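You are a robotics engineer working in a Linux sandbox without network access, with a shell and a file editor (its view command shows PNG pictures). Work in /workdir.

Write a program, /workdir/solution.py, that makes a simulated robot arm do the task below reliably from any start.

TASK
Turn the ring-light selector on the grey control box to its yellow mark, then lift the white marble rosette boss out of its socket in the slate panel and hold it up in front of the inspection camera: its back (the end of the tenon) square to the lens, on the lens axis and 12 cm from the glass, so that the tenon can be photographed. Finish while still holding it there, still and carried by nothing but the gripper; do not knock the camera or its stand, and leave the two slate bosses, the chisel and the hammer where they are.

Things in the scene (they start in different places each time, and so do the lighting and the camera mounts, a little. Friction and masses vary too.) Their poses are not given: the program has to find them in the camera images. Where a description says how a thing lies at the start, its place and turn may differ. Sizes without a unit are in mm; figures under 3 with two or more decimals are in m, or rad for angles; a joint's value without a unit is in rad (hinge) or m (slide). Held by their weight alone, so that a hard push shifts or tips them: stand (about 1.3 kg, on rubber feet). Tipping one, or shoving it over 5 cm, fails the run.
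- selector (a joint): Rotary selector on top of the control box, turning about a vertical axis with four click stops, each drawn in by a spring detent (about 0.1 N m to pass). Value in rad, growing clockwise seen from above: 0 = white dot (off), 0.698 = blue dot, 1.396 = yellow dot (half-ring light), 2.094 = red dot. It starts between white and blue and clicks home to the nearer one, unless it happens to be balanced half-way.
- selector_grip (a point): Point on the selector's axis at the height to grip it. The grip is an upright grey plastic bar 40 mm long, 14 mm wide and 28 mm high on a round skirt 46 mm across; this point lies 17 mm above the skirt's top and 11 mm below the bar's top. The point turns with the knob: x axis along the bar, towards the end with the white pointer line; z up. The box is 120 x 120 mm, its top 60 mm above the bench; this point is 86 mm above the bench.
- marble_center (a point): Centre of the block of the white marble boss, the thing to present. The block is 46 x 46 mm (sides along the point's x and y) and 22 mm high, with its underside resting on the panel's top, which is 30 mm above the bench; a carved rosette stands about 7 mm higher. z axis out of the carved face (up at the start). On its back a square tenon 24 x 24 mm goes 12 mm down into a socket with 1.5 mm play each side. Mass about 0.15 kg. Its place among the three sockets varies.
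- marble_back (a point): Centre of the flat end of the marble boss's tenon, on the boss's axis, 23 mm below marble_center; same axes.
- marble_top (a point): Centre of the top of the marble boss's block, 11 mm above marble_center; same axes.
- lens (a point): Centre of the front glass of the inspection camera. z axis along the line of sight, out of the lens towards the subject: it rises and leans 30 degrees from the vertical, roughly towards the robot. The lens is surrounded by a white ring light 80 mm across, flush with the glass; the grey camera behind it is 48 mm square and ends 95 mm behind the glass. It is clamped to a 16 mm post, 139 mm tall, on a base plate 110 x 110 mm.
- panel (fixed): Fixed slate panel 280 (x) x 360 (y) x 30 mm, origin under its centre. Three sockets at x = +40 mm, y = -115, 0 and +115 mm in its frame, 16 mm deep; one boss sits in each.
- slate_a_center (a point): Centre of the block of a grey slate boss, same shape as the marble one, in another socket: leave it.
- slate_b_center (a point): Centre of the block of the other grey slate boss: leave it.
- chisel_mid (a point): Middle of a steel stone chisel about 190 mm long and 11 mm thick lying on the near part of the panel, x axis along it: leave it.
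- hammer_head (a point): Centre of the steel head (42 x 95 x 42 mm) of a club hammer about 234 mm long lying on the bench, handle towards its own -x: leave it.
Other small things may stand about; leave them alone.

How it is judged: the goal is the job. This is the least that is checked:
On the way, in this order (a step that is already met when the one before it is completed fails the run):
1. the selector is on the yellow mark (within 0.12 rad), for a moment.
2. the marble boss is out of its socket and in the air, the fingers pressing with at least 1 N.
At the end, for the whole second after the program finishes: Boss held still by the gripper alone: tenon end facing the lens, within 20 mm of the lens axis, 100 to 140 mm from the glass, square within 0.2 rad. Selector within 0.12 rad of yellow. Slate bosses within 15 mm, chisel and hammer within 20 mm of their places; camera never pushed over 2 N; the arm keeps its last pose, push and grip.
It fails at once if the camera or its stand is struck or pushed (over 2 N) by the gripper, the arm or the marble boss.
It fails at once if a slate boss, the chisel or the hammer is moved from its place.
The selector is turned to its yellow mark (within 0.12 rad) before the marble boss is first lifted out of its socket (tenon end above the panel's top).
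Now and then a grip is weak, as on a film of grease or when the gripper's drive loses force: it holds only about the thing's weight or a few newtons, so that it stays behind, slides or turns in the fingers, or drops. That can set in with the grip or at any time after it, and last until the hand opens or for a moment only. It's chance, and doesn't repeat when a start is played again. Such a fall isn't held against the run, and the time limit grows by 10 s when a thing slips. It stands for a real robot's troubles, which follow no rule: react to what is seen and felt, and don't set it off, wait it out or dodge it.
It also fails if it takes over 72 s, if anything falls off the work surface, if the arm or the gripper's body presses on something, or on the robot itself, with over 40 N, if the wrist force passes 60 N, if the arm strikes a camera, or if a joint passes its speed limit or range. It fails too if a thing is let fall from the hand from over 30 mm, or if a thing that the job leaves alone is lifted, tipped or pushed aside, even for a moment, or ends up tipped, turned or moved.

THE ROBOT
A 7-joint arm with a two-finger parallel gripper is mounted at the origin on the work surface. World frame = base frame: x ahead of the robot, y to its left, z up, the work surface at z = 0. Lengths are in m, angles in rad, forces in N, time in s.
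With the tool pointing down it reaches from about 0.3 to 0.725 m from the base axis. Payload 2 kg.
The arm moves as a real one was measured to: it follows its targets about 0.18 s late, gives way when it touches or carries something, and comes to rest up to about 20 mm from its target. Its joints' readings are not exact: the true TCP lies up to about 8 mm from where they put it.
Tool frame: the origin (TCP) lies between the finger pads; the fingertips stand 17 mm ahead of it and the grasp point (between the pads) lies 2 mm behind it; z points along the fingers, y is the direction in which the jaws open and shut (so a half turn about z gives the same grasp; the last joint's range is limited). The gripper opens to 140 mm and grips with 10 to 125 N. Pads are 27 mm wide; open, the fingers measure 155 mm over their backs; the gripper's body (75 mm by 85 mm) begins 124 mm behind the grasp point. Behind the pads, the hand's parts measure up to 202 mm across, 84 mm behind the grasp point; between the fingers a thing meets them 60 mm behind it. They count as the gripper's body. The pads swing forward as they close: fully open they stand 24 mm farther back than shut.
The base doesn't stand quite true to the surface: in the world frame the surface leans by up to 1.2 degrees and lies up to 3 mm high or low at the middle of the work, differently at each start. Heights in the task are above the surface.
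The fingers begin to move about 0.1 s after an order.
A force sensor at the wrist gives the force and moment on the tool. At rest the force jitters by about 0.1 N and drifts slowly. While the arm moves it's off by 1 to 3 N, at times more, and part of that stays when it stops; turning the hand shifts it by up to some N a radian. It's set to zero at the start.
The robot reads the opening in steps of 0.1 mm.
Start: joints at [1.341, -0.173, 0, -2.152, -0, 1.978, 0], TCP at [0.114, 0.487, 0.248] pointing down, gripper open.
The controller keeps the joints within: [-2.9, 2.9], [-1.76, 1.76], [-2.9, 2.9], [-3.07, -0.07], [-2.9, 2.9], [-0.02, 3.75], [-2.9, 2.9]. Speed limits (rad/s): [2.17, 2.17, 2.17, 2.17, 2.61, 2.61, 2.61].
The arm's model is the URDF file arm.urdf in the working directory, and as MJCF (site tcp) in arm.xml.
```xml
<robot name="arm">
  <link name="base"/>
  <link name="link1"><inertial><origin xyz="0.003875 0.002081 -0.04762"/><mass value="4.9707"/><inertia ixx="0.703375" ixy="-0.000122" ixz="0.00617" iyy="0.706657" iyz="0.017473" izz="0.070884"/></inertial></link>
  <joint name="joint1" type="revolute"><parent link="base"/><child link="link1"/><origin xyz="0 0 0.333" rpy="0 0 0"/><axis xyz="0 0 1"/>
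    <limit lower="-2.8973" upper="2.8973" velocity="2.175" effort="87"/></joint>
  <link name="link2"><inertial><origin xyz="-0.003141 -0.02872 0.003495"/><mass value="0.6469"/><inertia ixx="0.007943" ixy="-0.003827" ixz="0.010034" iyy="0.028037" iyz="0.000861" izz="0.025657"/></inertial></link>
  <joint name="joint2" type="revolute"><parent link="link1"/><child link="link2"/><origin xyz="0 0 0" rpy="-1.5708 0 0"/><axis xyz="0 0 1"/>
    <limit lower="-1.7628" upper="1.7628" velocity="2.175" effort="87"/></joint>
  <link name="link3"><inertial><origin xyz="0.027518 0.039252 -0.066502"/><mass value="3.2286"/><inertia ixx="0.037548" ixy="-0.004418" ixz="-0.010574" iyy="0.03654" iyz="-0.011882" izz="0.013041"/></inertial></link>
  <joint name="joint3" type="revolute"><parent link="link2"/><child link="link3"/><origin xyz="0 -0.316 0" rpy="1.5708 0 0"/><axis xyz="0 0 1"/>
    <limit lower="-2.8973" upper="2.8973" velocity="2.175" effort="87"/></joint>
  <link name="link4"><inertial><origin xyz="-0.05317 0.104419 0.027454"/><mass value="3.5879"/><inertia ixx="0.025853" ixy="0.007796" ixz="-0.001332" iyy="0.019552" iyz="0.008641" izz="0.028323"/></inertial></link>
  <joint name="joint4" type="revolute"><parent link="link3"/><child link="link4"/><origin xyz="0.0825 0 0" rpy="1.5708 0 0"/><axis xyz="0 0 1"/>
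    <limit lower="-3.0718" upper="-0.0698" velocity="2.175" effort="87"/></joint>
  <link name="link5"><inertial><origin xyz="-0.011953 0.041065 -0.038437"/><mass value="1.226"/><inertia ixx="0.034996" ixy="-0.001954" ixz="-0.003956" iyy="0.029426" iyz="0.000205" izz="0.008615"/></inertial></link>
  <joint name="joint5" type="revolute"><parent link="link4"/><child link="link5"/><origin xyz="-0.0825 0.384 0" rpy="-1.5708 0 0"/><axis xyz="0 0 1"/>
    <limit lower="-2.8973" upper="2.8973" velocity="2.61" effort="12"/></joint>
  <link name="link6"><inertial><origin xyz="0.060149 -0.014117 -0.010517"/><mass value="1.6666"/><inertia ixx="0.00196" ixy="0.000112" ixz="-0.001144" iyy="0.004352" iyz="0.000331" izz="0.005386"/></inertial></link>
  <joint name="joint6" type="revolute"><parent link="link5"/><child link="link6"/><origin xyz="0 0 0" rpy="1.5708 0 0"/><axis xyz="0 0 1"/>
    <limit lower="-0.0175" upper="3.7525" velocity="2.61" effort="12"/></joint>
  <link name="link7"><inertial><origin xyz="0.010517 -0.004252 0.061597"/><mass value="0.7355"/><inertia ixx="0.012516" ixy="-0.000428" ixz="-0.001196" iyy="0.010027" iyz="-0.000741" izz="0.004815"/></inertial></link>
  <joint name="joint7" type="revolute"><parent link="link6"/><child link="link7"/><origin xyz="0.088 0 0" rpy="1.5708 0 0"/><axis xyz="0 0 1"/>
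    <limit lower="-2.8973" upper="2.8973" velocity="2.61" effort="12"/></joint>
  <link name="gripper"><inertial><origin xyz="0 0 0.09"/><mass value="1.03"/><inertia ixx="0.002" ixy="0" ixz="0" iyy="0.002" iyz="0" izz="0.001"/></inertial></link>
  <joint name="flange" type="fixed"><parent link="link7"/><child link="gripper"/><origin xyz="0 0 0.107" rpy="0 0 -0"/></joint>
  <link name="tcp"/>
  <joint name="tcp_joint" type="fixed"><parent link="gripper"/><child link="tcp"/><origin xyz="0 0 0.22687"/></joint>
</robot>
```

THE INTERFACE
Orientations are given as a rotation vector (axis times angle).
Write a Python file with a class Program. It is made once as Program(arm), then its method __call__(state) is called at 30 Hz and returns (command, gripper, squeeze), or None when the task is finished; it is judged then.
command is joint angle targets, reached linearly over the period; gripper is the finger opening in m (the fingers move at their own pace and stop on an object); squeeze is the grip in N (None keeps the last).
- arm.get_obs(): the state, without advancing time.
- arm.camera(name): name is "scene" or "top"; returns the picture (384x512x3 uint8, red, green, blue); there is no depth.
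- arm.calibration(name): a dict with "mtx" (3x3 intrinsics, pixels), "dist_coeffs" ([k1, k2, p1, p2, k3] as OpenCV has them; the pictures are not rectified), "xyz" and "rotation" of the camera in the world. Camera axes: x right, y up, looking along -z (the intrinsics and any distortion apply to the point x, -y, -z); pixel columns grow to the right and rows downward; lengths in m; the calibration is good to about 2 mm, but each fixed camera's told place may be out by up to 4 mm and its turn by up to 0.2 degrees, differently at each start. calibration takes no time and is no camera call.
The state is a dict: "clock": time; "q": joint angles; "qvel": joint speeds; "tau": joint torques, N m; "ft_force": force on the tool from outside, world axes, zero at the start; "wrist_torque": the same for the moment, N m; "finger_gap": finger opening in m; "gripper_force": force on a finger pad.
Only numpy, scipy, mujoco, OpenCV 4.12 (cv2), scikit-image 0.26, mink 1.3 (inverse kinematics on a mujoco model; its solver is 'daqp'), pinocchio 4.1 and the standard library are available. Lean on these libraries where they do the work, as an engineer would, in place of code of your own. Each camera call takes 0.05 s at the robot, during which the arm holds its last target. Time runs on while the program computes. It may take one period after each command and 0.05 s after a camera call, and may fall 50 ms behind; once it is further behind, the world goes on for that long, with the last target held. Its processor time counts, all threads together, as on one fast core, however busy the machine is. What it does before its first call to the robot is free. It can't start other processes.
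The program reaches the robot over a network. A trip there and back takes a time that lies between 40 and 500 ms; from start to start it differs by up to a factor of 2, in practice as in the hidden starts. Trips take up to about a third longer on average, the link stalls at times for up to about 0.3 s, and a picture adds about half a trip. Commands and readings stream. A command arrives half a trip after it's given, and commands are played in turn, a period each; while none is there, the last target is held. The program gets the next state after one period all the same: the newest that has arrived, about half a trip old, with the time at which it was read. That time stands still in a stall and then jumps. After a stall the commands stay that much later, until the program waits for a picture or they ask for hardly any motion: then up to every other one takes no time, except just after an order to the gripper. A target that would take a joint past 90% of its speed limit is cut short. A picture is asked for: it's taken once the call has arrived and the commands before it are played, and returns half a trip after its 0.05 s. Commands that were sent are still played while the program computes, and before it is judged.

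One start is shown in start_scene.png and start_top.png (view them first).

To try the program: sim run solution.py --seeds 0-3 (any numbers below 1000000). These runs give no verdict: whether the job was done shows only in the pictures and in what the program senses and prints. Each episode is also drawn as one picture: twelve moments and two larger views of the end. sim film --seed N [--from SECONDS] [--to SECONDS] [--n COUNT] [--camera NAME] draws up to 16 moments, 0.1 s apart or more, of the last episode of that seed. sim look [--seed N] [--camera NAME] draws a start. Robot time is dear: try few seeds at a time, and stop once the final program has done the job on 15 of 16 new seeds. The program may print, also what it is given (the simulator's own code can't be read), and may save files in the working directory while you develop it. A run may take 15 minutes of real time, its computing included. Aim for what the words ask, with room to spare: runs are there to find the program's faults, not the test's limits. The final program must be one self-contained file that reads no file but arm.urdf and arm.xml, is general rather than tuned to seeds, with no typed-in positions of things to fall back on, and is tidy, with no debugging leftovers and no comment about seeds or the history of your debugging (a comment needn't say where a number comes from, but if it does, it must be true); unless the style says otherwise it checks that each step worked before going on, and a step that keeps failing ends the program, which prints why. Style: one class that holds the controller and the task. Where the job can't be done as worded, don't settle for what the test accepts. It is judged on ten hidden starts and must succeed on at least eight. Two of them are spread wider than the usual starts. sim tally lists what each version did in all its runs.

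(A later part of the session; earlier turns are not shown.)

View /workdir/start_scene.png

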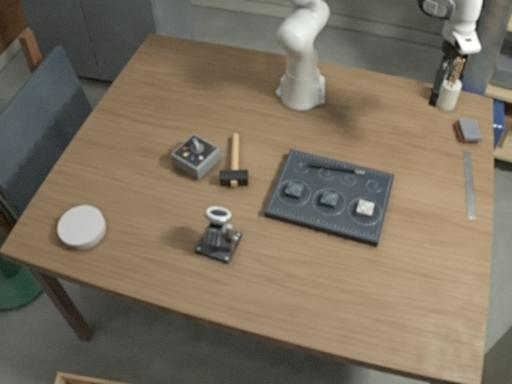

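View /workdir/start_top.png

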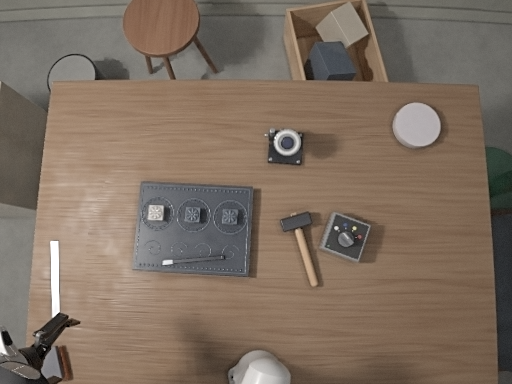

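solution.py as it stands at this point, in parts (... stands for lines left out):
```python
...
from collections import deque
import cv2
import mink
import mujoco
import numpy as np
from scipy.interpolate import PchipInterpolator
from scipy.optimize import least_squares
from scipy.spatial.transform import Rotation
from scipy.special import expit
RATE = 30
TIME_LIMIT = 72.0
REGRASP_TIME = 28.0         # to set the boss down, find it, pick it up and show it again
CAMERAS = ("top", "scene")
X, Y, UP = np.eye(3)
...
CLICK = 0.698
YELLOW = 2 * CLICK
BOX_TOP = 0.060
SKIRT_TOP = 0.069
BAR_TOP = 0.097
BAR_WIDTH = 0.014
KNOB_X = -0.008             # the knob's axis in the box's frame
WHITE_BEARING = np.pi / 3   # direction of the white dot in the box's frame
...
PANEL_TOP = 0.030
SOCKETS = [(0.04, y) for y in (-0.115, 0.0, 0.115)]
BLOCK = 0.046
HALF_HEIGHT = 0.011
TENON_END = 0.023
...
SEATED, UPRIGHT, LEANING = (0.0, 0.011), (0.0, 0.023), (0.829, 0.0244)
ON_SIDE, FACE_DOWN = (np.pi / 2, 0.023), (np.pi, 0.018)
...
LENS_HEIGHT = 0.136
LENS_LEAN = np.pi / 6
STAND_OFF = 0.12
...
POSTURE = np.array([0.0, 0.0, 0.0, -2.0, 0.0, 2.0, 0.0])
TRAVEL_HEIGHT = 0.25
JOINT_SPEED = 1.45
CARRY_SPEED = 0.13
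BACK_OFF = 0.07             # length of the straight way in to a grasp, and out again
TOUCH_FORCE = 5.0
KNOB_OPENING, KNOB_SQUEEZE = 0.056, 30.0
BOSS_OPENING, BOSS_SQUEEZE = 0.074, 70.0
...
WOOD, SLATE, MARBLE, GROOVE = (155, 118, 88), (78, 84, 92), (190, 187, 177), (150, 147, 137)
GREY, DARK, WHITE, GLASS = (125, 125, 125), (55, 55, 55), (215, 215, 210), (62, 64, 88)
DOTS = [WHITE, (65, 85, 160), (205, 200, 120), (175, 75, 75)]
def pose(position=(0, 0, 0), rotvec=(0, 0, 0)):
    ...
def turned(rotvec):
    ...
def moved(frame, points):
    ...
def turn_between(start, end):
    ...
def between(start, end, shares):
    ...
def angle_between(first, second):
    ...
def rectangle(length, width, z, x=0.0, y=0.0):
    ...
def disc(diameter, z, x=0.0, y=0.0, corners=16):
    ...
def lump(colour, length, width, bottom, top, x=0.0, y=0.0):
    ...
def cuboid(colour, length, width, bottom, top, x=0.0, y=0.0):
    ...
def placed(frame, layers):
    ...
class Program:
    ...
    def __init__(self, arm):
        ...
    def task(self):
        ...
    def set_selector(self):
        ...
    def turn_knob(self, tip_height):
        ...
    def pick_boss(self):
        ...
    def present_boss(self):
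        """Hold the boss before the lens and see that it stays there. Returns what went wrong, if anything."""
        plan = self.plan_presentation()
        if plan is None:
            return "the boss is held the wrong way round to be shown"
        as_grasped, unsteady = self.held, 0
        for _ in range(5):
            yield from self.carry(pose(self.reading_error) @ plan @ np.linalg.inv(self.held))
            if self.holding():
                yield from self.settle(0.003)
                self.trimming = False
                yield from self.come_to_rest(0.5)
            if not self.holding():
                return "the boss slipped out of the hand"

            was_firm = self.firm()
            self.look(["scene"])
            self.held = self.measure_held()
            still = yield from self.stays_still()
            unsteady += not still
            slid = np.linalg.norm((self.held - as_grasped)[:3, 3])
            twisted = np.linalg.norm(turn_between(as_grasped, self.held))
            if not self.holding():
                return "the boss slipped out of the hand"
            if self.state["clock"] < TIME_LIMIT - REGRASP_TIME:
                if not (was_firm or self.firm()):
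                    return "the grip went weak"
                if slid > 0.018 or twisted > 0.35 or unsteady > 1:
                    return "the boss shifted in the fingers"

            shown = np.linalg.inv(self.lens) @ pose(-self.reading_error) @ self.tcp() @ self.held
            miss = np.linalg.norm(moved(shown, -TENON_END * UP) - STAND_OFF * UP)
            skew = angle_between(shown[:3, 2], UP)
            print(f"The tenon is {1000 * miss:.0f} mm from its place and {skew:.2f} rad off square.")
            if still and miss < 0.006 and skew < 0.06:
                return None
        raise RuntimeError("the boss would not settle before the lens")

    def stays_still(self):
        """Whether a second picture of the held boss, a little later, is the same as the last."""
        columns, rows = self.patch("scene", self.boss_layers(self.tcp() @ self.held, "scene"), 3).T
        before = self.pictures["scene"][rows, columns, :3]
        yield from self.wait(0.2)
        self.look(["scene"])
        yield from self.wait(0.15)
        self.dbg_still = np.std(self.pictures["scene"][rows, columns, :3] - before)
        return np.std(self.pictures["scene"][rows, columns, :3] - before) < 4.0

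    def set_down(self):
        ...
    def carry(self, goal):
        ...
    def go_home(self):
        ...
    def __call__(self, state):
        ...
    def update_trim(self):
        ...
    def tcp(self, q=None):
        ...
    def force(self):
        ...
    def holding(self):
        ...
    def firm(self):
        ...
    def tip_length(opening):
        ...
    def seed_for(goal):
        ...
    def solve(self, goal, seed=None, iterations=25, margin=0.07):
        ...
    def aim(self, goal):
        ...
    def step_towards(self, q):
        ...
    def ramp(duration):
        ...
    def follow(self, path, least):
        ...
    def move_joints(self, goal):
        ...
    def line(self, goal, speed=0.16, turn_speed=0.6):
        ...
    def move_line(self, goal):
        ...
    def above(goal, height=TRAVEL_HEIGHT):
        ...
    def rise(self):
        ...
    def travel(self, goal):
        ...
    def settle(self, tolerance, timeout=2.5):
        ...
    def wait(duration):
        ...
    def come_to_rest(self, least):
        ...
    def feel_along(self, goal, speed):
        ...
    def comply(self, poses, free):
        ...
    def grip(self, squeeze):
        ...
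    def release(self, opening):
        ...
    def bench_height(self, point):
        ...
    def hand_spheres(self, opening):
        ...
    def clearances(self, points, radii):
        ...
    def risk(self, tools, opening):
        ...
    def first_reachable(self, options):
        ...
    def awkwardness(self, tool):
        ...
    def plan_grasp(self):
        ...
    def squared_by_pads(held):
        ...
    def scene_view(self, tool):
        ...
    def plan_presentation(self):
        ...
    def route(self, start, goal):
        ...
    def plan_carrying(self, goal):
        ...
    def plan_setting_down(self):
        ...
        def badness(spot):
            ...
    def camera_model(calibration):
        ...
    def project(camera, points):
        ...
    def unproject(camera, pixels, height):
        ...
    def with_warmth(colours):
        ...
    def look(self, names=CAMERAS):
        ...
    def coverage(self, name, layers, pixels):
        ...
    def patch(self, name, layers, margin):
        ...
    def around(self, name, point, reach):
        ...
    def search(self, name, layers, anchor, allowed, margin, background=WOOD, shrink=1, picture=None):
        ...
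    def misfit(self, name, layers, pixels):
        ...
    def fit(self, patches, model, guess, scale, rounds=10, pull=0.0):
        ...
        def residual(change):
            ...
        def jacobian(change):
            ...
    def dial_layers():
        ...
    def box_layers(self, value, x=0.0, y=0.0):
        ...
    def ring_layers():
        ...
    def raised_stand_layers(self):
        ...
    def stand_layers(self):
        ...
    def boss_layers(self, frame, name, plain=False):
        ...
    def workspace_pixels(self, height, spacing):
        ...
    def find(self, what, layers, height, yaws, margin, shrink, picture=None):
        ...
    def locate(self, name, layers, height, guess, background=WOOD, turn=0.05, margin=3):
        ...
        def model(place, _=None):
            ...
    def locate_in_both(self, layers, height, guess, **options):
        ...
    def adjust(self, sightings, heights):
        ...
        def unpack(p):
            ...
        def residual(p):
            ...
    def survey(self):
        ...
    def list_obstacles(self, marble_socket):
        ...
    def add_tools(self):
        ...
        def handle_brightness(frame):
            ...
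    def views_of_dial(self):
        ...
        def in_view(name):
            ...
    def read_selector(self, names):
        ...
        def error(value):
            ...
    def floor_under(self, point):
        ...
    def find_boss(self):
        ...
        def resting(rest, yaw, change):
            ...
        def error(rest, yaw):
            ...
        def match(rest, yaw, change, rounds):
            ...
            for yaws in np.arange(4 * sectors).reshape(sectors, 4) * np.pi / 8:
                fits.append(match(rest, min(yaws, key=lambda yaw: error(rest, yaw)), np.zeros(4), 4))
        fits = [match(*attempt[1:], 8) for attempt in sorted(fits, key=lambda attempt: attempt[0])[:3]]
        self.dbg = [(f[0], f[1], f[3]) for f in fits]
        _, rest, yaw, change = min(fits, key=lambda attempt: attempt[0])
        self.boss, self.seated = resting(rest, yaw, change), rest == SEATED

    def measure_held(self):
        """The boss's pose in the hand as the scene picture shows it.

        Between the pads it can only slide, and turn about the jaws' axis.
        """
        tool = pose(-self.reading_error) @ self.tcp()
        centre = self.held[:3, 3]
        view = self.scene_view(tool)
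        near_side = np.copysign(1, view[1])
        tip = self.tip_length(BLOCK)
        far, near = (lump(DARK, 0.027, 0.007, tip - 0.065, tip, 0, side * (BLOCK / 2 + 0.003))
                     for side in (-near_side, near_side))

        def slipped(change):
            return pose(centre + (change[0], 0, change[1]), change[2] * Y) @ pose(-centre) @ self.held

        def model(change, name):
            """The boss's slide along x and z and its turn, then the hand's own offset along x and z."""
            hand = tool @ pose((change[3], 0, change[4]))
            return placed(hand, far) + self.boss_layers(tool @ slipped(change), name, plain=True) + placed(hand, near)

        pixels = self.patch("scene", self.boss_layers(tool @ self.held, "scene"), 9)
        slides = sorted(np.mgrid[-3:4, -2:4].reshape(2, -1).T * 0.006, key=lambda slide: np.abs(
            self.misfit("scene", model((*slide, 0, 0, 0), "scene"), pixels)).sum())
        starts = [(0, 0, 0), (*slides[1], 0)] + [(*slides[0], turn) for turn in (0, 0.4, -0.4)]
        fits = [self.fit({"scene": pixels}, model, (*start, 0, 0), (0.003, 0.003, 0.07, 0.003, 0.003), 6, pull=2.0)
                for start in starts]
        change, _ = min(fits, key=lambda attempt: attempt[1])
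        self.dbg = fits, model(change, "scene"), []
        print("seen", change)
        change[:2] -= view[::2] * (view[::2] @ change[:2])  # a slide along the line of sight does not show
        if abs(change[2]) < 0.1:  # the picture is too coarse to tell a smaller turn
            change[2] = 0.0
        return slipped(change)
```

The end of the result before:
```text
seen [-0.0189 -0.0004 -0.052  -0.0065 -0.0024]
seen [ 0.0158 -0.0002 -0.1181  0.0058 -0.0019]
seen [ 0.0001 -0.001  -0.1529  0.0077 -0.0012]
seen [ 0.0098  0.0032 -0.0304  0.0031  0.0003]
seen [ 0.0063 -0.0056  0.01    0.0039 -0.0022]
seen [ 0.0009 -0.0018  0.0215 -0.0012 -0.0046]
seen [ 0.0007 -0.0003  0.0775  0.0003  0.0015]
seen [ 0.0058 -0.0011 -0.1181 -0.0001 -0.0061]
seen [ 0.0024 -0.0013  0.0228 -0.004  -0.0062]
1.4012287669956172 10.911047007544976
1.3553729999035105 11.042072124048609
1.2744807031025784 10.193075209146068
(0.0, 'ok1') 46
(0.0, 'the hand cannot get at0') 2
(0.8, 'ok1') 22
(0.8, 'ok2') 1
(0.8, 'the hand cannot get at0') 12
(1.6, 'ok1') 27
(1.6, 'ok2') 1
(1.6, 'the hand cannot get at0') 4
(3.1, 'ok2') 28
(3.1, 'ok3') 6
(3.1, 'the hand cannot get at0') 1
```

```bash
cd /workdir; cp solution.py dev/solution_dbg.py; python - <<'E'
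import re
s=open('solution.py').read()
def rep(a,b):
    global s
    assert s.count(a)>=1,a
    s=s.replace(a,b)
s=''.join(l for l in s.splitlines(True) if 'self.dbg' not in l and 'print("seen"' not in l)
rep("before) < 4.0","before) < 3.0")
rep("        as_grasped, unsteady = self.held, 0\n","        as_grasped, twisted, unsteady = self.held, 0.0, 0\n")
rep("self.held = self.measure_held()","self.held = self.measure_held(least_turn=0.1 if twisted < 0.1 else 0.2)")
rep("def measure_held(self):","def measure_held(self, least_turn):")
rep("Between the pads it can only slide, and turn about the jaws' axis.\n","Between the pads it can only slide, and turn about the jaws' axis. The picture is coarse, so a\n        turn of less than `least_turn` is taken for none.\n")
rep("if abs(change[2]) < 0.1:  # the picture is too coarse to tell a smaller turn","if abs(change[2]) < least_turn:")
open('solution.py','w').write(s)
E
awk 'length>120{print FILENAME": "FNR}' solution.py; cat solution.py
```

```text
solution.py: 999
"""Turn the ring-light selector to yellow, then present the marble boss to the inspection camera.

Things are found by matching simple drawings of them to the two camera pictures. Poses are 4 x 4
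matrices. The boss's frame is that of marble_center; `held` is that frame seen from the tool.
"""
from collections import deque

import cv2
import mink
import mujoco
import numpy as np
from scipy.interpolate import PchipInterpolator
from scipy.optimize import least_squares
from scipy.spatial.transform import Rotation
from scipy.special import expit

RATE = 30
TIME_LIMIT = 72.0
REGRASP_TIME = 28.0         # to set the boss down, find it, pick it up and show it again
CAMERAS = ("top", "scene")
X, Y, UP = np.eye(3)

# Selector and control box.
CLICK = 0.698
YELLOW = 2 * CLICK
BOX_TOP = 0.060
SKIRT_TOP = 0.069
BAR_TOP = 0.097
BAR_WIDTH = 0.014
KNOB_X = -0.008             # the knob's axis in the box's frame
WHITE_BEARING = np.pi / 3   # direction of the white dot in the box's frame

# Panel and bosses.
PANEL_TOP = 0.030
SOCKETS = [(0.04, y) for y in (-0.115, 0.0, 0.115)]
BLOCK = 0.046
HALF_HEIGHT = 0.011
TENON_END = 0.023
# The ways a boss can rest: the tilt of its axis, and the height of its centre above the surface.
SEATED, UPRIGHT, LEANING = (0.0, 0.011), (0.0, 0.023), (0.829, 0.0244)
ON_SIDE, FACE_DOWN = (np.pi / 2, 0.023), (np.pi, 0.018)

# Inspection camera.
LENS_HEIGHT = 0.136
LENS_LEAN = np.pi / 6
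STAND_OFF = 0.12

# Arm and hand.
POSTURE = np.array([0.0, 0.0, 0.0, -2.0, 0.0, 2.0, 0.0])
TRAVEL_HEIGHT = 0.25
JOINT_SPEED = 1.45
CARRY_SPEED = 0.13
BACK_OFF = 0.07             # length of the straight way in to a grasp, and out again
TOUCH_FORCE = 5.0
KNOB_OPENING, KNOB_SQUEEZE = 0.056, 30.0
BOSS_OPENING, BOSS_SQUEEZE = 0.074, 70.0

# Rough colours; the fits work out the true ones.
WOOD, SLATE, MARBLE, GROOVE = (155, 118, 88), (78, 84, 92), (190, 187, 177), (150, 147, 137)
GREY, DARK, WHITE, GLASS = (125, 125, 125), (55, 55, 55), (215, 215, 210), (62, 64, 88)
DOTS = [WHITE, (65, 85, 160), (205, 200, 120), (175, 75, 75)]


def pose(position=(0, 0, 0), rotvec=(0, 0, 0)):
    result = np.eye(4)
    result[:3, :3] = cv2.Rodrigues(np.array(rotvec, float))[0]
    result[:3, 3] = position
    return result


def turned(rotvec):
    return pose(rotvec=rotvec)


def moved(frame, points):
    return np.asarray(points) @ frame[:3, :3].T + frame[:3, 3]


def turn_between(start, end):
    """Rotation vector, in the outer frame's axes, from one pose to another."""
    return Rotation.from_matrix(end[:3, :3] @ start[:3, :3].T).as_rotvec()


def between(start, end, shares):
    """Poses at some shares of the straight way from one pose to another."""
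    turn = turn_between(start, end)
    return [pose(start[:3, 3] + share * (end - start)[:3, 3], share * turn) @ pose(-start[:3, 3]) @ start
            for share in shares]


def angle_between(first, second):
    return np.arccos(np.clip(first @ second, -1, 1))


def rectangle(length, width, z, x=0.0, y=0.0):
    return np.array([[x + i * length / 2, y + j * width / 2, z]
                     for i, j in ((1, 1), (-1, 1), (-1, -1), (1, -1))])


def disc(diameter, z, x=0.0, y=0.0, corners=16):
    angles = np.arange(corners) * 2 * np.pi / corners
    return np.c_[x + diameter / 2 * np.cos(angles), y + diameter / 2 * np.sin(angles), np.full(corners, z)]


def lump(colour, length, width, bottom, top, x=0.0, y=0.0):
    """A cuboid drawn as one layer."""
    return [(np.r_[rectangle(length, width, bottom, x, y), rectangle(length, width, top, x, y)], colour)]


def cuboid(colour, length, width, bottom, top, x=0.0, y=0.0):
    """A cuboid drawn as its outline and then its six faces."""
    low, high = rectangle(length, width, bottom, x, y), rectangle(length, width, top, x, y)
    sides = [np.array([low[i - 1], low[i], high[i], high[i - 1]]) for i in range(4)]
    return [(points, colour) for points in [np.r_[low, high], *sides, low[::-1], high]]


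def placed(frame, layers):
    return [(moved(frame, points), colour) for points, colour in layers]


class Program:
    """The task is a generator that yields once a period; __call__ steps it and servos the arm."""

    def __init__(self, arm):
        model = mujoco.MjModel.from_xml_path("arm.xml")
        self.joint_range = model.jnt_range.copy()
        self.kinematics = mink.Configuration(model)
        self.limits = [mink.ConfigurationLimit(model)]
        self.reach_task = mink.FrameTask("tcp", "site", 1.0, 0.3, lm_damping=0.1)
        self.posture_task = mink.PostureTask(model, 2e-3)
        self.posture_task.set_target(POSTURE)

        self.arm = arm
        self.state = arm.get_obs()
        self.home = self.target = np.array(self.state["q"])
        self.recent_targets = deque([self.target] * 24, 24)
        self.recent_forces = deque(maxlen=3)
        self.trim, self.trimming = np.zeros(7), True
        self.opening, self.squeeze = KNOB_OPENING, KNOB_SQUEEZE

        self.cameras = {name: self.camera_model(arm.calibration(name)) for name in CAMERAS}
        self.pictures, self.backdrop = {}, {}
        self.bench = np.zeros(3)        # its height is bench @ (x, y, 1)
        self.box = self.panel = self.lens = self.boss = self.held = None
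        self.selector, self.seated = None, True
        self.obstacles = {}
        self.reading_error = 0.005 * UP  # where the joints put the tool, less where the cameras do
        self.steps = self.task()

    # ---------------------------------------------------------------- the task

    def task(self):
        self.survey()
        yield from self.set_selector()
        for _ in range(5):
            trouble = (yield from self.pick_boss()) or (yield from self.present_boss())
            if not trouble:
                print(f"Done after {self.state['clock']:.1f} s: selector on yellow, boss held before the lens.")
                return
            print(f"At {self.state['clock']:.1f} s {trouble}; trying again.")
            if self.holding():
                yield from self.set_down()
            yield from self.go_home()
            self.find_boss()
        raise RuntimeError("the boss could not be brought before the lens in five tries")

    def set_selector(self):
        """Turn the selector until the cameras, with the hand away over the boss, show it on yellow."""
        tip_height = SKIRT_TOP + 0.009
        for _ in range(4):
            gap = yield from self.turn_knob(tip_height)
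            if abs(gap - BAR_WIDTH) > 0.006:
                tip_height += 0.007 if gap > BAR_WIDTH else -0.008  # met the skirt, or passed over the bar
            self.opening = BOSS_OPENING
            yield from self.travel(self.plan_grasp())
            yield from self.come_to_rest(0.3)
            self.look()
            if not self.views_of_dial():
                yield from self.go_home()
            self.selector = self.read_selector(self.views_of_dial() or CAMERAS)
            if abs(self.selector - YELLOW) < CLICK / 3:
                return
            print(f"The selector stands at {self.selector:.2f} rad; trying again.")
        raise RuntimeError("the selector would not go to yellow")

    def turn_knob(self, tip_height):
        """Grip the bar, turn it to yellow and let go. Returns the gap that the fingers closed to."""
        turn = self.selector - YELLOW
        knob = pose(self.reading_error) @ self.box @ pose(
            (KNOB_X, 0, tip_height - BOX_TOP + self.tip_length(BAR_WIDTH)), (WHITE_BEARING - self.selector) * UP)
        grasps = [knob @ turned(half * UP) @ turned(np.pi * X) for half in (0, np.pi)]
        grasp = min(grasps, key=lambda g: abs(self.seed_for(g @ turned(-turn / 2 * UP))[6]))
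        self.opening = KNOB_OPENING
        yield from self.travel(grasp)
        yield from self.move_line(pose(0.035 * UP) @ grasp)
        yield from self.settle(0.006)
        blocked = yield from self.feel_along(grasp, 0.04)
        if not blocked:
            yield from self.settle(0.004, 1.2)
        free = yield from self.grip(KNOB_SQUEEZE)
        gap = self.state["finger_gap"]
        if abs(gap - BAR_WIDTH) < 0.006:
            yield from self.comply(self.line(self.tcp(self.target) @ turned(-turn * UP), turn_speed=0.8), free)
            yield from self.comply([self.tcp(self.target)] * (RATE // 2), free)
        yield from self.release(KNOB_OPENING)
        return gap

    def pick_boss(self):
        """Grasp the boss and lift it. Returns what went wrong, if anything."""
        grasp = self.plan_grasp()
        forward = grasp[:3, 2]
        self.opening = BOSS_OPENING
        backed_off = pose(-BACK_OFF * forward) @ grasp
        yield from self.travel(backed_off)
        if forward[2] > -0.99:
            yield from self.move_line(backed_off)
        yield from self.move_line(pose(-0.04 * forward) @ grasp)
        yield from self.settle(0.005)

        # At a socket the fingertips feel for the panel, which gives the height of the grasp exactly.
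        touched = yield from self.feel_along(pose((0.03 if self.seated else 0.0) * forward) @ grasp, 0.03)
        if not touched:
            yield from self.settle(0.004, 1.2)
        short = (grasp[:3, 3] - self.tcp()[:3, 3]) @ forward
        if short > 0.012 or (self.seated and not touched):
            yield from self.move_line(backed_off)
            return "the fingers did not get down beside the boss"
        if self.seated:
            tips = self.tcp()[2, 3] - self.tip_length(BOSS_OPENING)
            self.reading_error[2] = tips - (self.boss[2, 3] - HALF_HEIGHT)

        free = yield from self.grip(BOSS_SQUEEZE)
        for _ in range(2):
            crooked = self.state["finger_gap"] > BLOCK - 0.001  # flat on the block, the pads give by about 3 mm
            if self.holding() and (crooked or not self.firm()):
                yield from self.release(BOSS_OPENING)
                free = yield from self.grip(BOSS_SQUEEZE)
        if not self.firm():
            yield from self.release(BOSS_OPENING)
            yield from self.move_line(backed_off)
            return "the fingers got no firm grip on the boss"
        self.held = self.squared_by_pads(np.linalg.inv(self.tcp()) @ pose(self.reading_error) @ self.boss)

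        start = self.tcp(self.target)
        yield from self.comply(self.line(pose(0.03 * UP) @ start, 0.04), free)
        self.trimming = True
        yield from self.move_line(pose(0.02 * UP - BACK_OFF * forward) @ start)
        return None if self.holding() else "the boss slipped out as it was lifted"

    def present_boss(self):
        """Hold the boss before the lens and see that it stays there. Returns what went wrong, if anything."""
        plan = self.plan_presentation()
        if plan is None:
            return "the boss is held the wrong way round to be shown"
        as_grasped, twisted, unsteady = self.held, 0.0, 0
        for _ in range(5):
            yield from self.carry(pose(self.reading_error) @ plan @ np.linalg.inv(self.held))
            if self.holding():
                yield from self.settle(0.003)
                self.trimming = False
                yield from self.come_to_rest(0.5)
            if not self.holding():
                return "the boss slipped out of the hand"

            was_firm = self.firm()
            self.look(["scene"])
            self.held = self.measure_held(least_turn=0.1 if twisted < 0.1 else 0.2)
            still = yield from self.stays_still()
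            unsteady += not still
            slid = np.linalg.norm((self.held - as_grasped)[:3, 3])
            twisted = np.linalg.norm(turn_between(as_grasped, self.held))
            if not self.holding():
                return "the boss slipped out of the hand"
            if self.state["clock"] < TIME_LIMIT - REGRASP_TIME:
                if not (was_firm or self.firm()):
                    return "the grip went weak"
                if slid > 0.018 or twisted > 0.35 or unsteady > 1:
                    return "the boss shifted in the fingers"

            shown = np.linalg.inv(self.lens) @ pose(-self.reading_error) @ self.tcp() @ self.held
            miss = np.linalg.norm(moved(shown, -TENON_END * UP) - STAND_OFF * UP)
            skew = angle_between(shown[:3, 2], UP)
            print(f"The tenon is {1000 * miss:.0f} mm from its place and {skew:.2f} rad off square.")
            if still and miss < 0.006 and skew < 0.06:
                return None
        raise RuntimeError("the boss would not settle before the lens")

    def stays_still(self):
        """Whether a second picture of the held boss, a little later, is the same as the last."""
        columns, rows = self.patch("scene", self.boss_layers(self.tcp() @ self.held, "scene"), 3).T
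        before = self.pictures["scene"][rows, columns, :3]
        yield from self.wait(0.2)
        self.look(["scene"])
        yield from self.wait(0.15)
        return np.std(self.pictures["scene"][rows, columns, :3] - before) < 3.0

    def set_down(self):
        """Put the boss on a bare part of the bench, as nearly upright as the grasp allows."""
        place = self.plan_setting_down()
        yield from self.carry(pose(0.035 * UP) @ place)
        if not self.holding():
            return
        yield from self.come_to_rest(0.3)
        touched = yield from self.feel_along(pose(-0.035 * UP) @ place, 0.03)
        if self.holding() and not touched:
            raise RuntimeError("found no bench to set the boss down on")
        yield from self.release(BOSS_OPENING + 0.01)
        yield from self.move_line(pose(-BACK_OFF * place[:3, 2]) @ self.tcp(self.target))

    def carry(self, goal):
        """Take the boss gently to a tool pose, stopping if it is lost."""
        self.trimming = True
        for path in self.plan_carrying(goal):
            length = sum(np.linalg.norm((self.tcp(a) - self.tcp(b))[:3, 3]) for a, b in zip(path, path[1:]))
            for _ in self.follow(path, max(length / CARRY_SPEED, 2.2 * np.sqrt(length))):
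                if not self.holding():
                    return
                yield

    def go_home(self):
        """Get the arm out of both pictures and take them."""
        yield from self.rise()
        yield from self.move_joints(np.r_[self.home[:6], self.target[6]])
        yield from self.wait(0.3)
        self.look()

    # ---------------------------------------------------------------- controller

    def __call__(self, state):
        fresh = state["clock"] > self.state["clock"]
        self.state = state
        self.recent_forces.append(state["ft_force"])
        try:
            next(self.steps)
        except StopIteration:
            return None
        except RuntimeError as reason:
            print(f"Stopped: {reason}.")
            return None
        if self.trimming and fresh:
            self.update_trim()
        self.recent_targets.append(self.target)
        return self.target + self.trim, self.opening, self.squeeze

    def update_trim(self):
        """Integrate away the error that friction and load leave.
< truncated lines 348-897 >
...f score < 0.4:
            raise RuntimeError(f"the {what} is not to be seen")
        return np.r_[self.unproject(self.cameras["top"], pixel, height)[0, :2], yaw]

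    def locate(self, name, layers, height, guess, background=WOOD, turn=0.05, margin=3):
        """Refine x, y and yaw of a thing at a known height in one picture."""
        def model(place, _=None):
            return placed(pose((place[0], place[1], height), place[2] * UP), layers)

        anchor = np.r_[guess[:2], height]
        _, pixel = self.search(name, model(guess), anchor, self.around(name, anchor, 6), margin, background)
        start = np.r_[self.unproject(self.cameras[name], pixel, height)[0, :2], guess[2]]
        return self.fit({name: self.patch(name, model(start), margin)}, model, start, (0.003, 0.003, turn))[0]

    def locate_in_both(self, layers, height, guess, **options):
        top = self.locate("top", layers, height, guess, **options)
        return {"top": top, "scene": self.locate("scene", layers, height, top, **options)}

    def adjust(self, sightings, heights):
        """Bring the cameras into agreement on things at known heights above the slightly tilted bench.

        Corrects the cameras' poses, sets the bench's plane and returns the things' positions.
        """
        seen = {name: self.project(self.cameras[name], [np.r_[s[name][:2], h] for s, h in zip(sightings, heights)])
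                for name in CAMERAS}
        rough = np.array([sighting["top"][:2] for sighting in sightings])
        with_prior = 15 + len(heights)

        def unpack(p):
            """The unknowns are in units of how far each is likely to be out."""
            cameras = {name: dict(self.cameras[name],
                                  pose=self.cameras[name]["pose"] @ pose(0.0025 * change[:3], 0.0017 * change[3:]))
                       for name, change in zip(CAMERAS, p[:12].reshape(2, 6))}
            slope = 0.01 * p[12:14]
            plane = np.r_[slope, 0.0025 * p[14] - slope @ rough.mean(axis=0)]
            places = rough + 0.003 * p[with_prior:].reshape(-1, 2)
            return cameras, plane, np.c_[places, places @ plane[:2] + plane[2] + heights + 0.0015 * p[15:with_prior]]

        def residual(p):
            cameras, _, points = unpack(p)
            errors = [(self.project(cameras[name], points) - seen[name]).ravel() / 0.3 for name in CAMERAS]
            return np.concatenate([*errors, p[:with_prior]])

        best = least_squares(residual, np.zeros(with_prior + rough.size), loss="soft_l1", f_scale=2, max_nfev=10)
        self.cameras, self.bench, points = unpack(best.x)
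        return points

    def survey(self):
        """Find the control box, the panel, the marble boss and the lens."""
        self.look()
        guess = self.find("control box", self.dial_layers(), BOX_TOP, np.arange(-np.pi, np.pi, np.pi / 16), 2, 2)
        box = self.locate_in_both(self.dial_layers(), BOX_TOP, guess, margin=1)

        slab = lump(SLATE, 0.28, 0.36, -PANEL_TOP, 0)
        guess = self.find("panel", slab, PANEL_TOP, np.arange(-np.pi / 2, np.pi / 2, np.pi / 24), 12, 4)
        panel = self.locate_in_both(slab, PANEL_TOP, guess, turn=0.02, margin=5)

        boss_top = PANEL_TOP + 2 * HALF_HEIGHT
        sockets = moved(pose((*panel["top"][:2], boss_top), panel["top"][2] * UP), [(x, y, 0) for x, y in SOCKETS])
        socket = np.argmax([cv2.getRectSubPix(self.pictures["top"][..., 1], (9, 9), tuple(pixel)).mean()
                            for pixel in self.project(self.cameras["top"], sockets)])
        block = lump(MARBLE, BLOCK, BLOCK, -2 * HALF_HEIGHT, 0) + [(rectangle(BLOCK, BLOCK, 0), MARBLE)]
        marble = self.locate_in_both(block, boss_top, np.r_[sockets[socket, :2], panel["top"][2]], background=SLATE)

        guess = self.find("inspection camera", self.ring_layers(), LENS_HEIGHT, [0.0], 2, 1)
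        anchor = np.r_[guess[:2], LENS_HEIGHT]
        guess[2] = max(np.arange(-1.3, 1.3, 0.1), key=lambda yaw: sum(
            self.search(name, placed(pose(anchor, yaw * UP), self.stand_layers()), anchor,
                        self.around(name, anchor, 6), 2)[0] for name in CAMERAS))
        stand = self.locate_in_both(self.stand_layers(), LENS_HEIGHT, guess)
        lens = {name: self.locate(name, self.ring_layers(), LENS_HEIGHT, stand[name], turn=1e-6) for name in CAMERAS}

        points = self.adjust([box, panel, marble, lens], [BOX_TOP, PANEL_TOP, boss_top, LENS_HEIGHT])
        self.box = pose(points[0], box["top"][2] * UP)
        self.panel = pose(points[1], panel["top"][2] * UP)
        self.boss = pose(points[2] - HALF_HEIGHT * UP, marble["top"][2] * UP)
        self.lens = pose(points[3], (stand["top"][2] + stand["scene"][2]) / 2 * UP) @ turned(-LENS_LEAN * Y)
        self.selector = self.read_selector(CAMERAS)
        self.list_obstacles(socket)

        # Keep the pictures, with the marble boss painted out, to show what lies behind it later.
        for name, picture in self.pictures.items():
            columns, rows = self.patch(name, self.boss_layers(self.boss, name), 2).T
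            nearby = self.patch(name, self.boss_layers(self.boss, name), 16)
            self.backdrop[name] = picture.copy()
            self.backdrop[name][rows, columns] = np.median(picture[nearby[:, 1], nearby[:, 0]], axis=0)

    def list_obstacles(self, marble_socket):
        """Cuboids (pose, size) round what the hand must keep off, keyed by how touchy each is and its name."""
        stand = self.lens @ turned(LENS_LEAN * Y)
        bench = pose((0, 0, self.bench[2]), (self.bench[1], -self.bench[0], 0))
        self.obstacles = {
            ("fixed", "bench"): (bench @ pose(-0.5 * UP), (3, 3, 1)),
            ("fixed", "panel"): (self.panel @ pose(-0.05 * UP), (0.28, 0.36, 0.1)),
            ("fixed", "box"): (self.box @ pose(-0.05 * UP), (0.12, 0.12, 0.1)),
            ("loose", "knob"): (self.box @ pose((KNOB_X, 0, 0.018)), (0.04, 0.04, 0.038)),
            ("stand", "plate"): (stand @ pose((0.022, 0, 0.005 - LENS_HEIGHT)), (0.11, 0.11, 0.012)),
            ("stand", "post"): (stand @ pose((0.033, 0.055, 0.07 - LENS_HEIGHT)), (0.024, 0.045, 0.14)),
            ("stand", "ring"): (self.lens @ pose(-0.007 * UP), (0.08, 0.08, 0.014)),
            ("stand", "camera"): (self.lens @ pose(-0.05 * UP), (0.048, 0.048, 0.09)),
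        }
        for index, (x, y) in enumerate(SOCKETS):
            if index != marble_socket:
                self.obstacles["loose", f"slate boss {index}"] = (self.panel @ pose((x, y, 0.015)), (0.048, 0.048, 0.03))

    def add_tools(self):
        """Add the hammer and the chisel to the obstacles; they matter only once the boss is loose."""
        if ("loose", "hammer head") in self.obstacles:
            return
        picture = self.backdrop["top"]
        x, y, yaw = self.find("hammer", lump(DARK, 0.042, 0.095, -0.021, 0.021), 0.021,
                              np.arange(0, np.pi, np.pi / 24), 7, 2, picture)

        def handle_brightness(frame):
            pixels = self.project(self.cameras["top"], moved(frame, np.outer(np.linspace(-0.19, -0.04, 30), X)))
            return cv2.remap(picture[..., 0], np.float32(pixels)[None], None, cv2.INTER_LINEAR).mean()

        head = max((pose((x, y, self.bench_height((x, y)) + 0.021), (yaw + end + skew) * UP)
                    for end in (0, np.pi) for skew in np.linspace(-0.2, 0.2, 11)), key=handle_brightness)
        self.obstacles["loose", "hammer head"] = (head, (0.048, 0.1, 0.042))
        self.obstacles["loose", "hammer handle"] = (head @ pose((-0.115, 0, -0.003)), (0.2, 0.034, 0.036))

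        chisel = lump(DARK, 0.16, 0.012, -0.005, 0.005, -0.015) + lump(GREY, 0.03, 0.015, -0.002, 0.002, 0.08)
        near_part = moved(self.panel, np.mgrid[-0.125:-0.02:0.003, -0.1:0.1:0.003, 0.005:0.006].reshape(3, -1).T)
        anchor, allowed = near_part.mean(axis=0), self.project(self.cameras["top"], near_part)
        frames = [pose(anchor) @ turned(turn_between(np.eye(4), self.panel) + (side * np.pi / 2 + skew) * UP)
                  for side in (1, -1) for skew in np.arange(-0.5, 0.5, 0.04)]
        _, pixel, frame = max(((*self.search("top", placed(frame, chisel), anchor, allowed, 3, SLATE,
                                             picture=picture), frame) for frame in frames),
                              key=lambda match: match[0])
        frame[:3, 3] = self.unproject(self.cameras["top"], pixel, anchor[2])[0]
        self.obstacles["loose", "chisel"] = (frame, (0.2, 0.016, 0.012))

    def views_of_dial(self):
        """The cameras from which the arm does not hide the top of the control box."""
        def in_view(name):
            columns, rows = self.patch(name, placed(self.box, self.dial_layers()), 0).T
            now, before = (pictures[name][rows, columns, 1] for pictures in (self.pictures, self.backdrop))
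            return np.corrcoef(now, before)[0, 1] > 0.7
        return [name for name in CAMERAS if in_view(name)]

    def read_selector(self, names):
        knob = [(disc(0.056, 0, KNOB_X), GREY), (disc(0.046, BAR_TOP - BOX_TOP, KNOB_X), GREY)]
        patches = {name: self.patch(name, placed(self.box, knob), 1) for name in names}

        def error(value):
            layers = placed(self.box, self.box_layers(value))
            return sum(np.log(np.mean(self.misfit(name, layers, pixels) ** 2)) for name, pixels in patches.items())

        rough = min(np.arange(-0.2, 3 * CLICK + 0.2, CLICK / 8), key=error)
        return np.mean([self.fit({name: pixels}, lambda p, _: placed(self.box, self.box_layers(*p)), (rough, 0, 0),
                                 (0.1, 0.002, 0.002))[0][0] for name, pixels in patches.items()])

    def floor_under(self, point):
        """Height of the broad surface under a point."""
        heights = [self.bench_height(point)]
        for key in (("fixed", "panel"), ("fixed", "box"), ("stand", "plate")):
            frame, size = self.obstacles[key]
            if np.all(np.abs(moved(np.linalg.inv(frame), point)[:2]) < np.array(size[:2]) / 2):
                heights.append(frame[2, 3] + size[2] / 2)
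        return max(heights)

    def find_boss(self):
        """Find where the marble boss lies now, and which way up, from what is new in the pictures."""
        self.add_tools()
        change = self.pictures["top"] - self.backdrop["top"]
        marble = np.clip((np.maximum(change[..., 2], 0) + np.abs(change[..., 3]) - 25) / 25, 0, 1)
        marble *= (np.abs(self.pictures["top"][..., 3] - 15) < 50) & (change[..., 2] > -10)
        columns, rows = self.patch("top", placed(self.tcp(self.home), lump(GREY, 0.26, 0.26, -0.45, 0.05)), 1).T
        marble[rows, columns] = 0  # the parked hand
        allowed = self.workspace_pixels(0.03, 1)
        blob = cv2.GaussianBlur(marble, (0, 0), 6)[allowed[:, 1], allowed[:, 0]]
        if blob.max() < 0.25:
            raise RuntimeError("the marble boss is not to be seen")
        pixel = allowed[blob.argmax()]
        centre = self.unproject(self.cameras["top"], pixel, 0.04)[0]
        floor = self.floor_under(centre)
        centre = self.unproject(self.cameras["top"], pixel, floor + 0.025)[0]

        patches = {}
        stand = placed(self.lens @ turned(LENS_LEAN * Y), self.raised_stand_layers())
        for name in CAMERAS:
            pixels = self.patch(name, placed(pose(centre), [(np.r_[disc(0.075, -0.02), disc(0.075, 0.02)], GREY)]), 3)
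            pixels = pixels[self.coverage(name, stand, pixels)[-1] > 0.9]
            if len(pixels) > 50:
                patches[name] = pixels

        def resting(rest, yaw, change):
            """The boss at rest, with some change to its x, y, z and yaw."""
            place = np.r_[centre[:2], floor + rest[1]] + change[:3]
            return pose(place, (yaw + change[3]) * UP) @ turned(rest[0] * Y)

        def error(rest, yaw):
            frame = resting(rest, yaw, np.zeros(4))
            return sum(np.abs(self.misfit(name, self.boss_layers(frame, name), pixels)).sum()
                       for name, pixels in patches.items())

        def match(rest, yaw, change, rounds):
            change, cost = self.fit(patches, lambda change, name: self.boss_layers(resting(rest, yaw, change), name),
                                    change, (0.006, 0.006, 0.002, 0.3), rounds, pull=2.0)
            return cost, rest, yaw, change

        sockets = moved(self.panel, [(x, y, 0) for x, y in SOCKETS])
        at_socket = np.linalg.norm((sockets - centre)[:, :2], axis=1).min() < 0.008
        fits = []
        for rest in [SEATED if at_socket else UPRIGHT, LEANING, ON_SIDE, FACE_DOWN]:
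            sectors = 4 if rest in (LEANING, ON_SIDE) else 1
            for yaws in np.arange(4 * sectors).reshape(sectors, 4) * np.pi / 8:
                fits.append(match(rest, min(yaws, key=lambda yaw: error(rest, yaw)), np.zeros(4), 4))
        fits = [match(*attempt[1:], 8) for attempt in sorted(fits, key=lambda attempt: attempt[0])[:3]]
        _, rest, yaw, change = min(fits, key=lambda attempt: attempt[0])
        self.boss, self.seated = resting(rest, yaw, change), rest == SEATED

    def measure_held(self, least_turn):
        """The boss's pose in the hand as the scene picture shows it.

        Between the pads it can only slide, and turn about the jaws' axis. The picture is coarse, so a
        turn of less than `least_turn` is taken for none.
        """
        tool = pose(-self.reading_error) @ self.tcp()
        centre = self.held[:3, 3]
        view = self.scene_view(tool)
        near_side = np.copysign(1, view[1])
        tip = self.tip_length(BLOCK)
        far, near = (lump(DARK, 0.027, 0.007, tip - 0.065, tip, 0, side * (BLOCK / 2 + 0.003))
                     for side in (-near_side, near_side))

        def slipped(change):
            return pose(centre + (change[0], 0, change[1]), change[2] * Y) @ pose(-centre) @ self.held

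        def model(change, name):
            """The boss's slide along x and z and its turn, then the hand's own offset along x and z."""
            hand = tool @ pose((change[3], 0, change[4]))
            return placed(hand, far) + self.boss_layers(tool @ slipped(change), name, plain=True) + placed(hand, near)

        pixels = self.patch("scene", self.boss_layers(tool @ self.held, "scene"), 9)
        slides = sorted(np.mgrid[-3:4, -2:4].reshape(2, -1).T * 0.006, key=lambda slide: np.abs(
            self.misfit("scene", model((*slide, 0, 0, 0), "scene"), pixels)).sum())
        starts = [(0, 0, 0), (*slides[1], 0)] + [(*slides[0], turn) for turn in (0, 0.4, -0.4)]
        fits = [self.fit({"scene": pixels}, model, (*start, 0, 0), (0.003, 0.003, 0.07, 0.003, 0.003), 6, pull=2.0)
                for start in starts]
        change, _ = min(fits, key=lambda attempt: attempt[1])
        change[:2] -= view[::2] * (view[::2] @ change[:2])  # a slide along the line of sight does not show
        if abs(change[2]) < least_turn:
            change[2] = 0.0
        return slipped(change)
```

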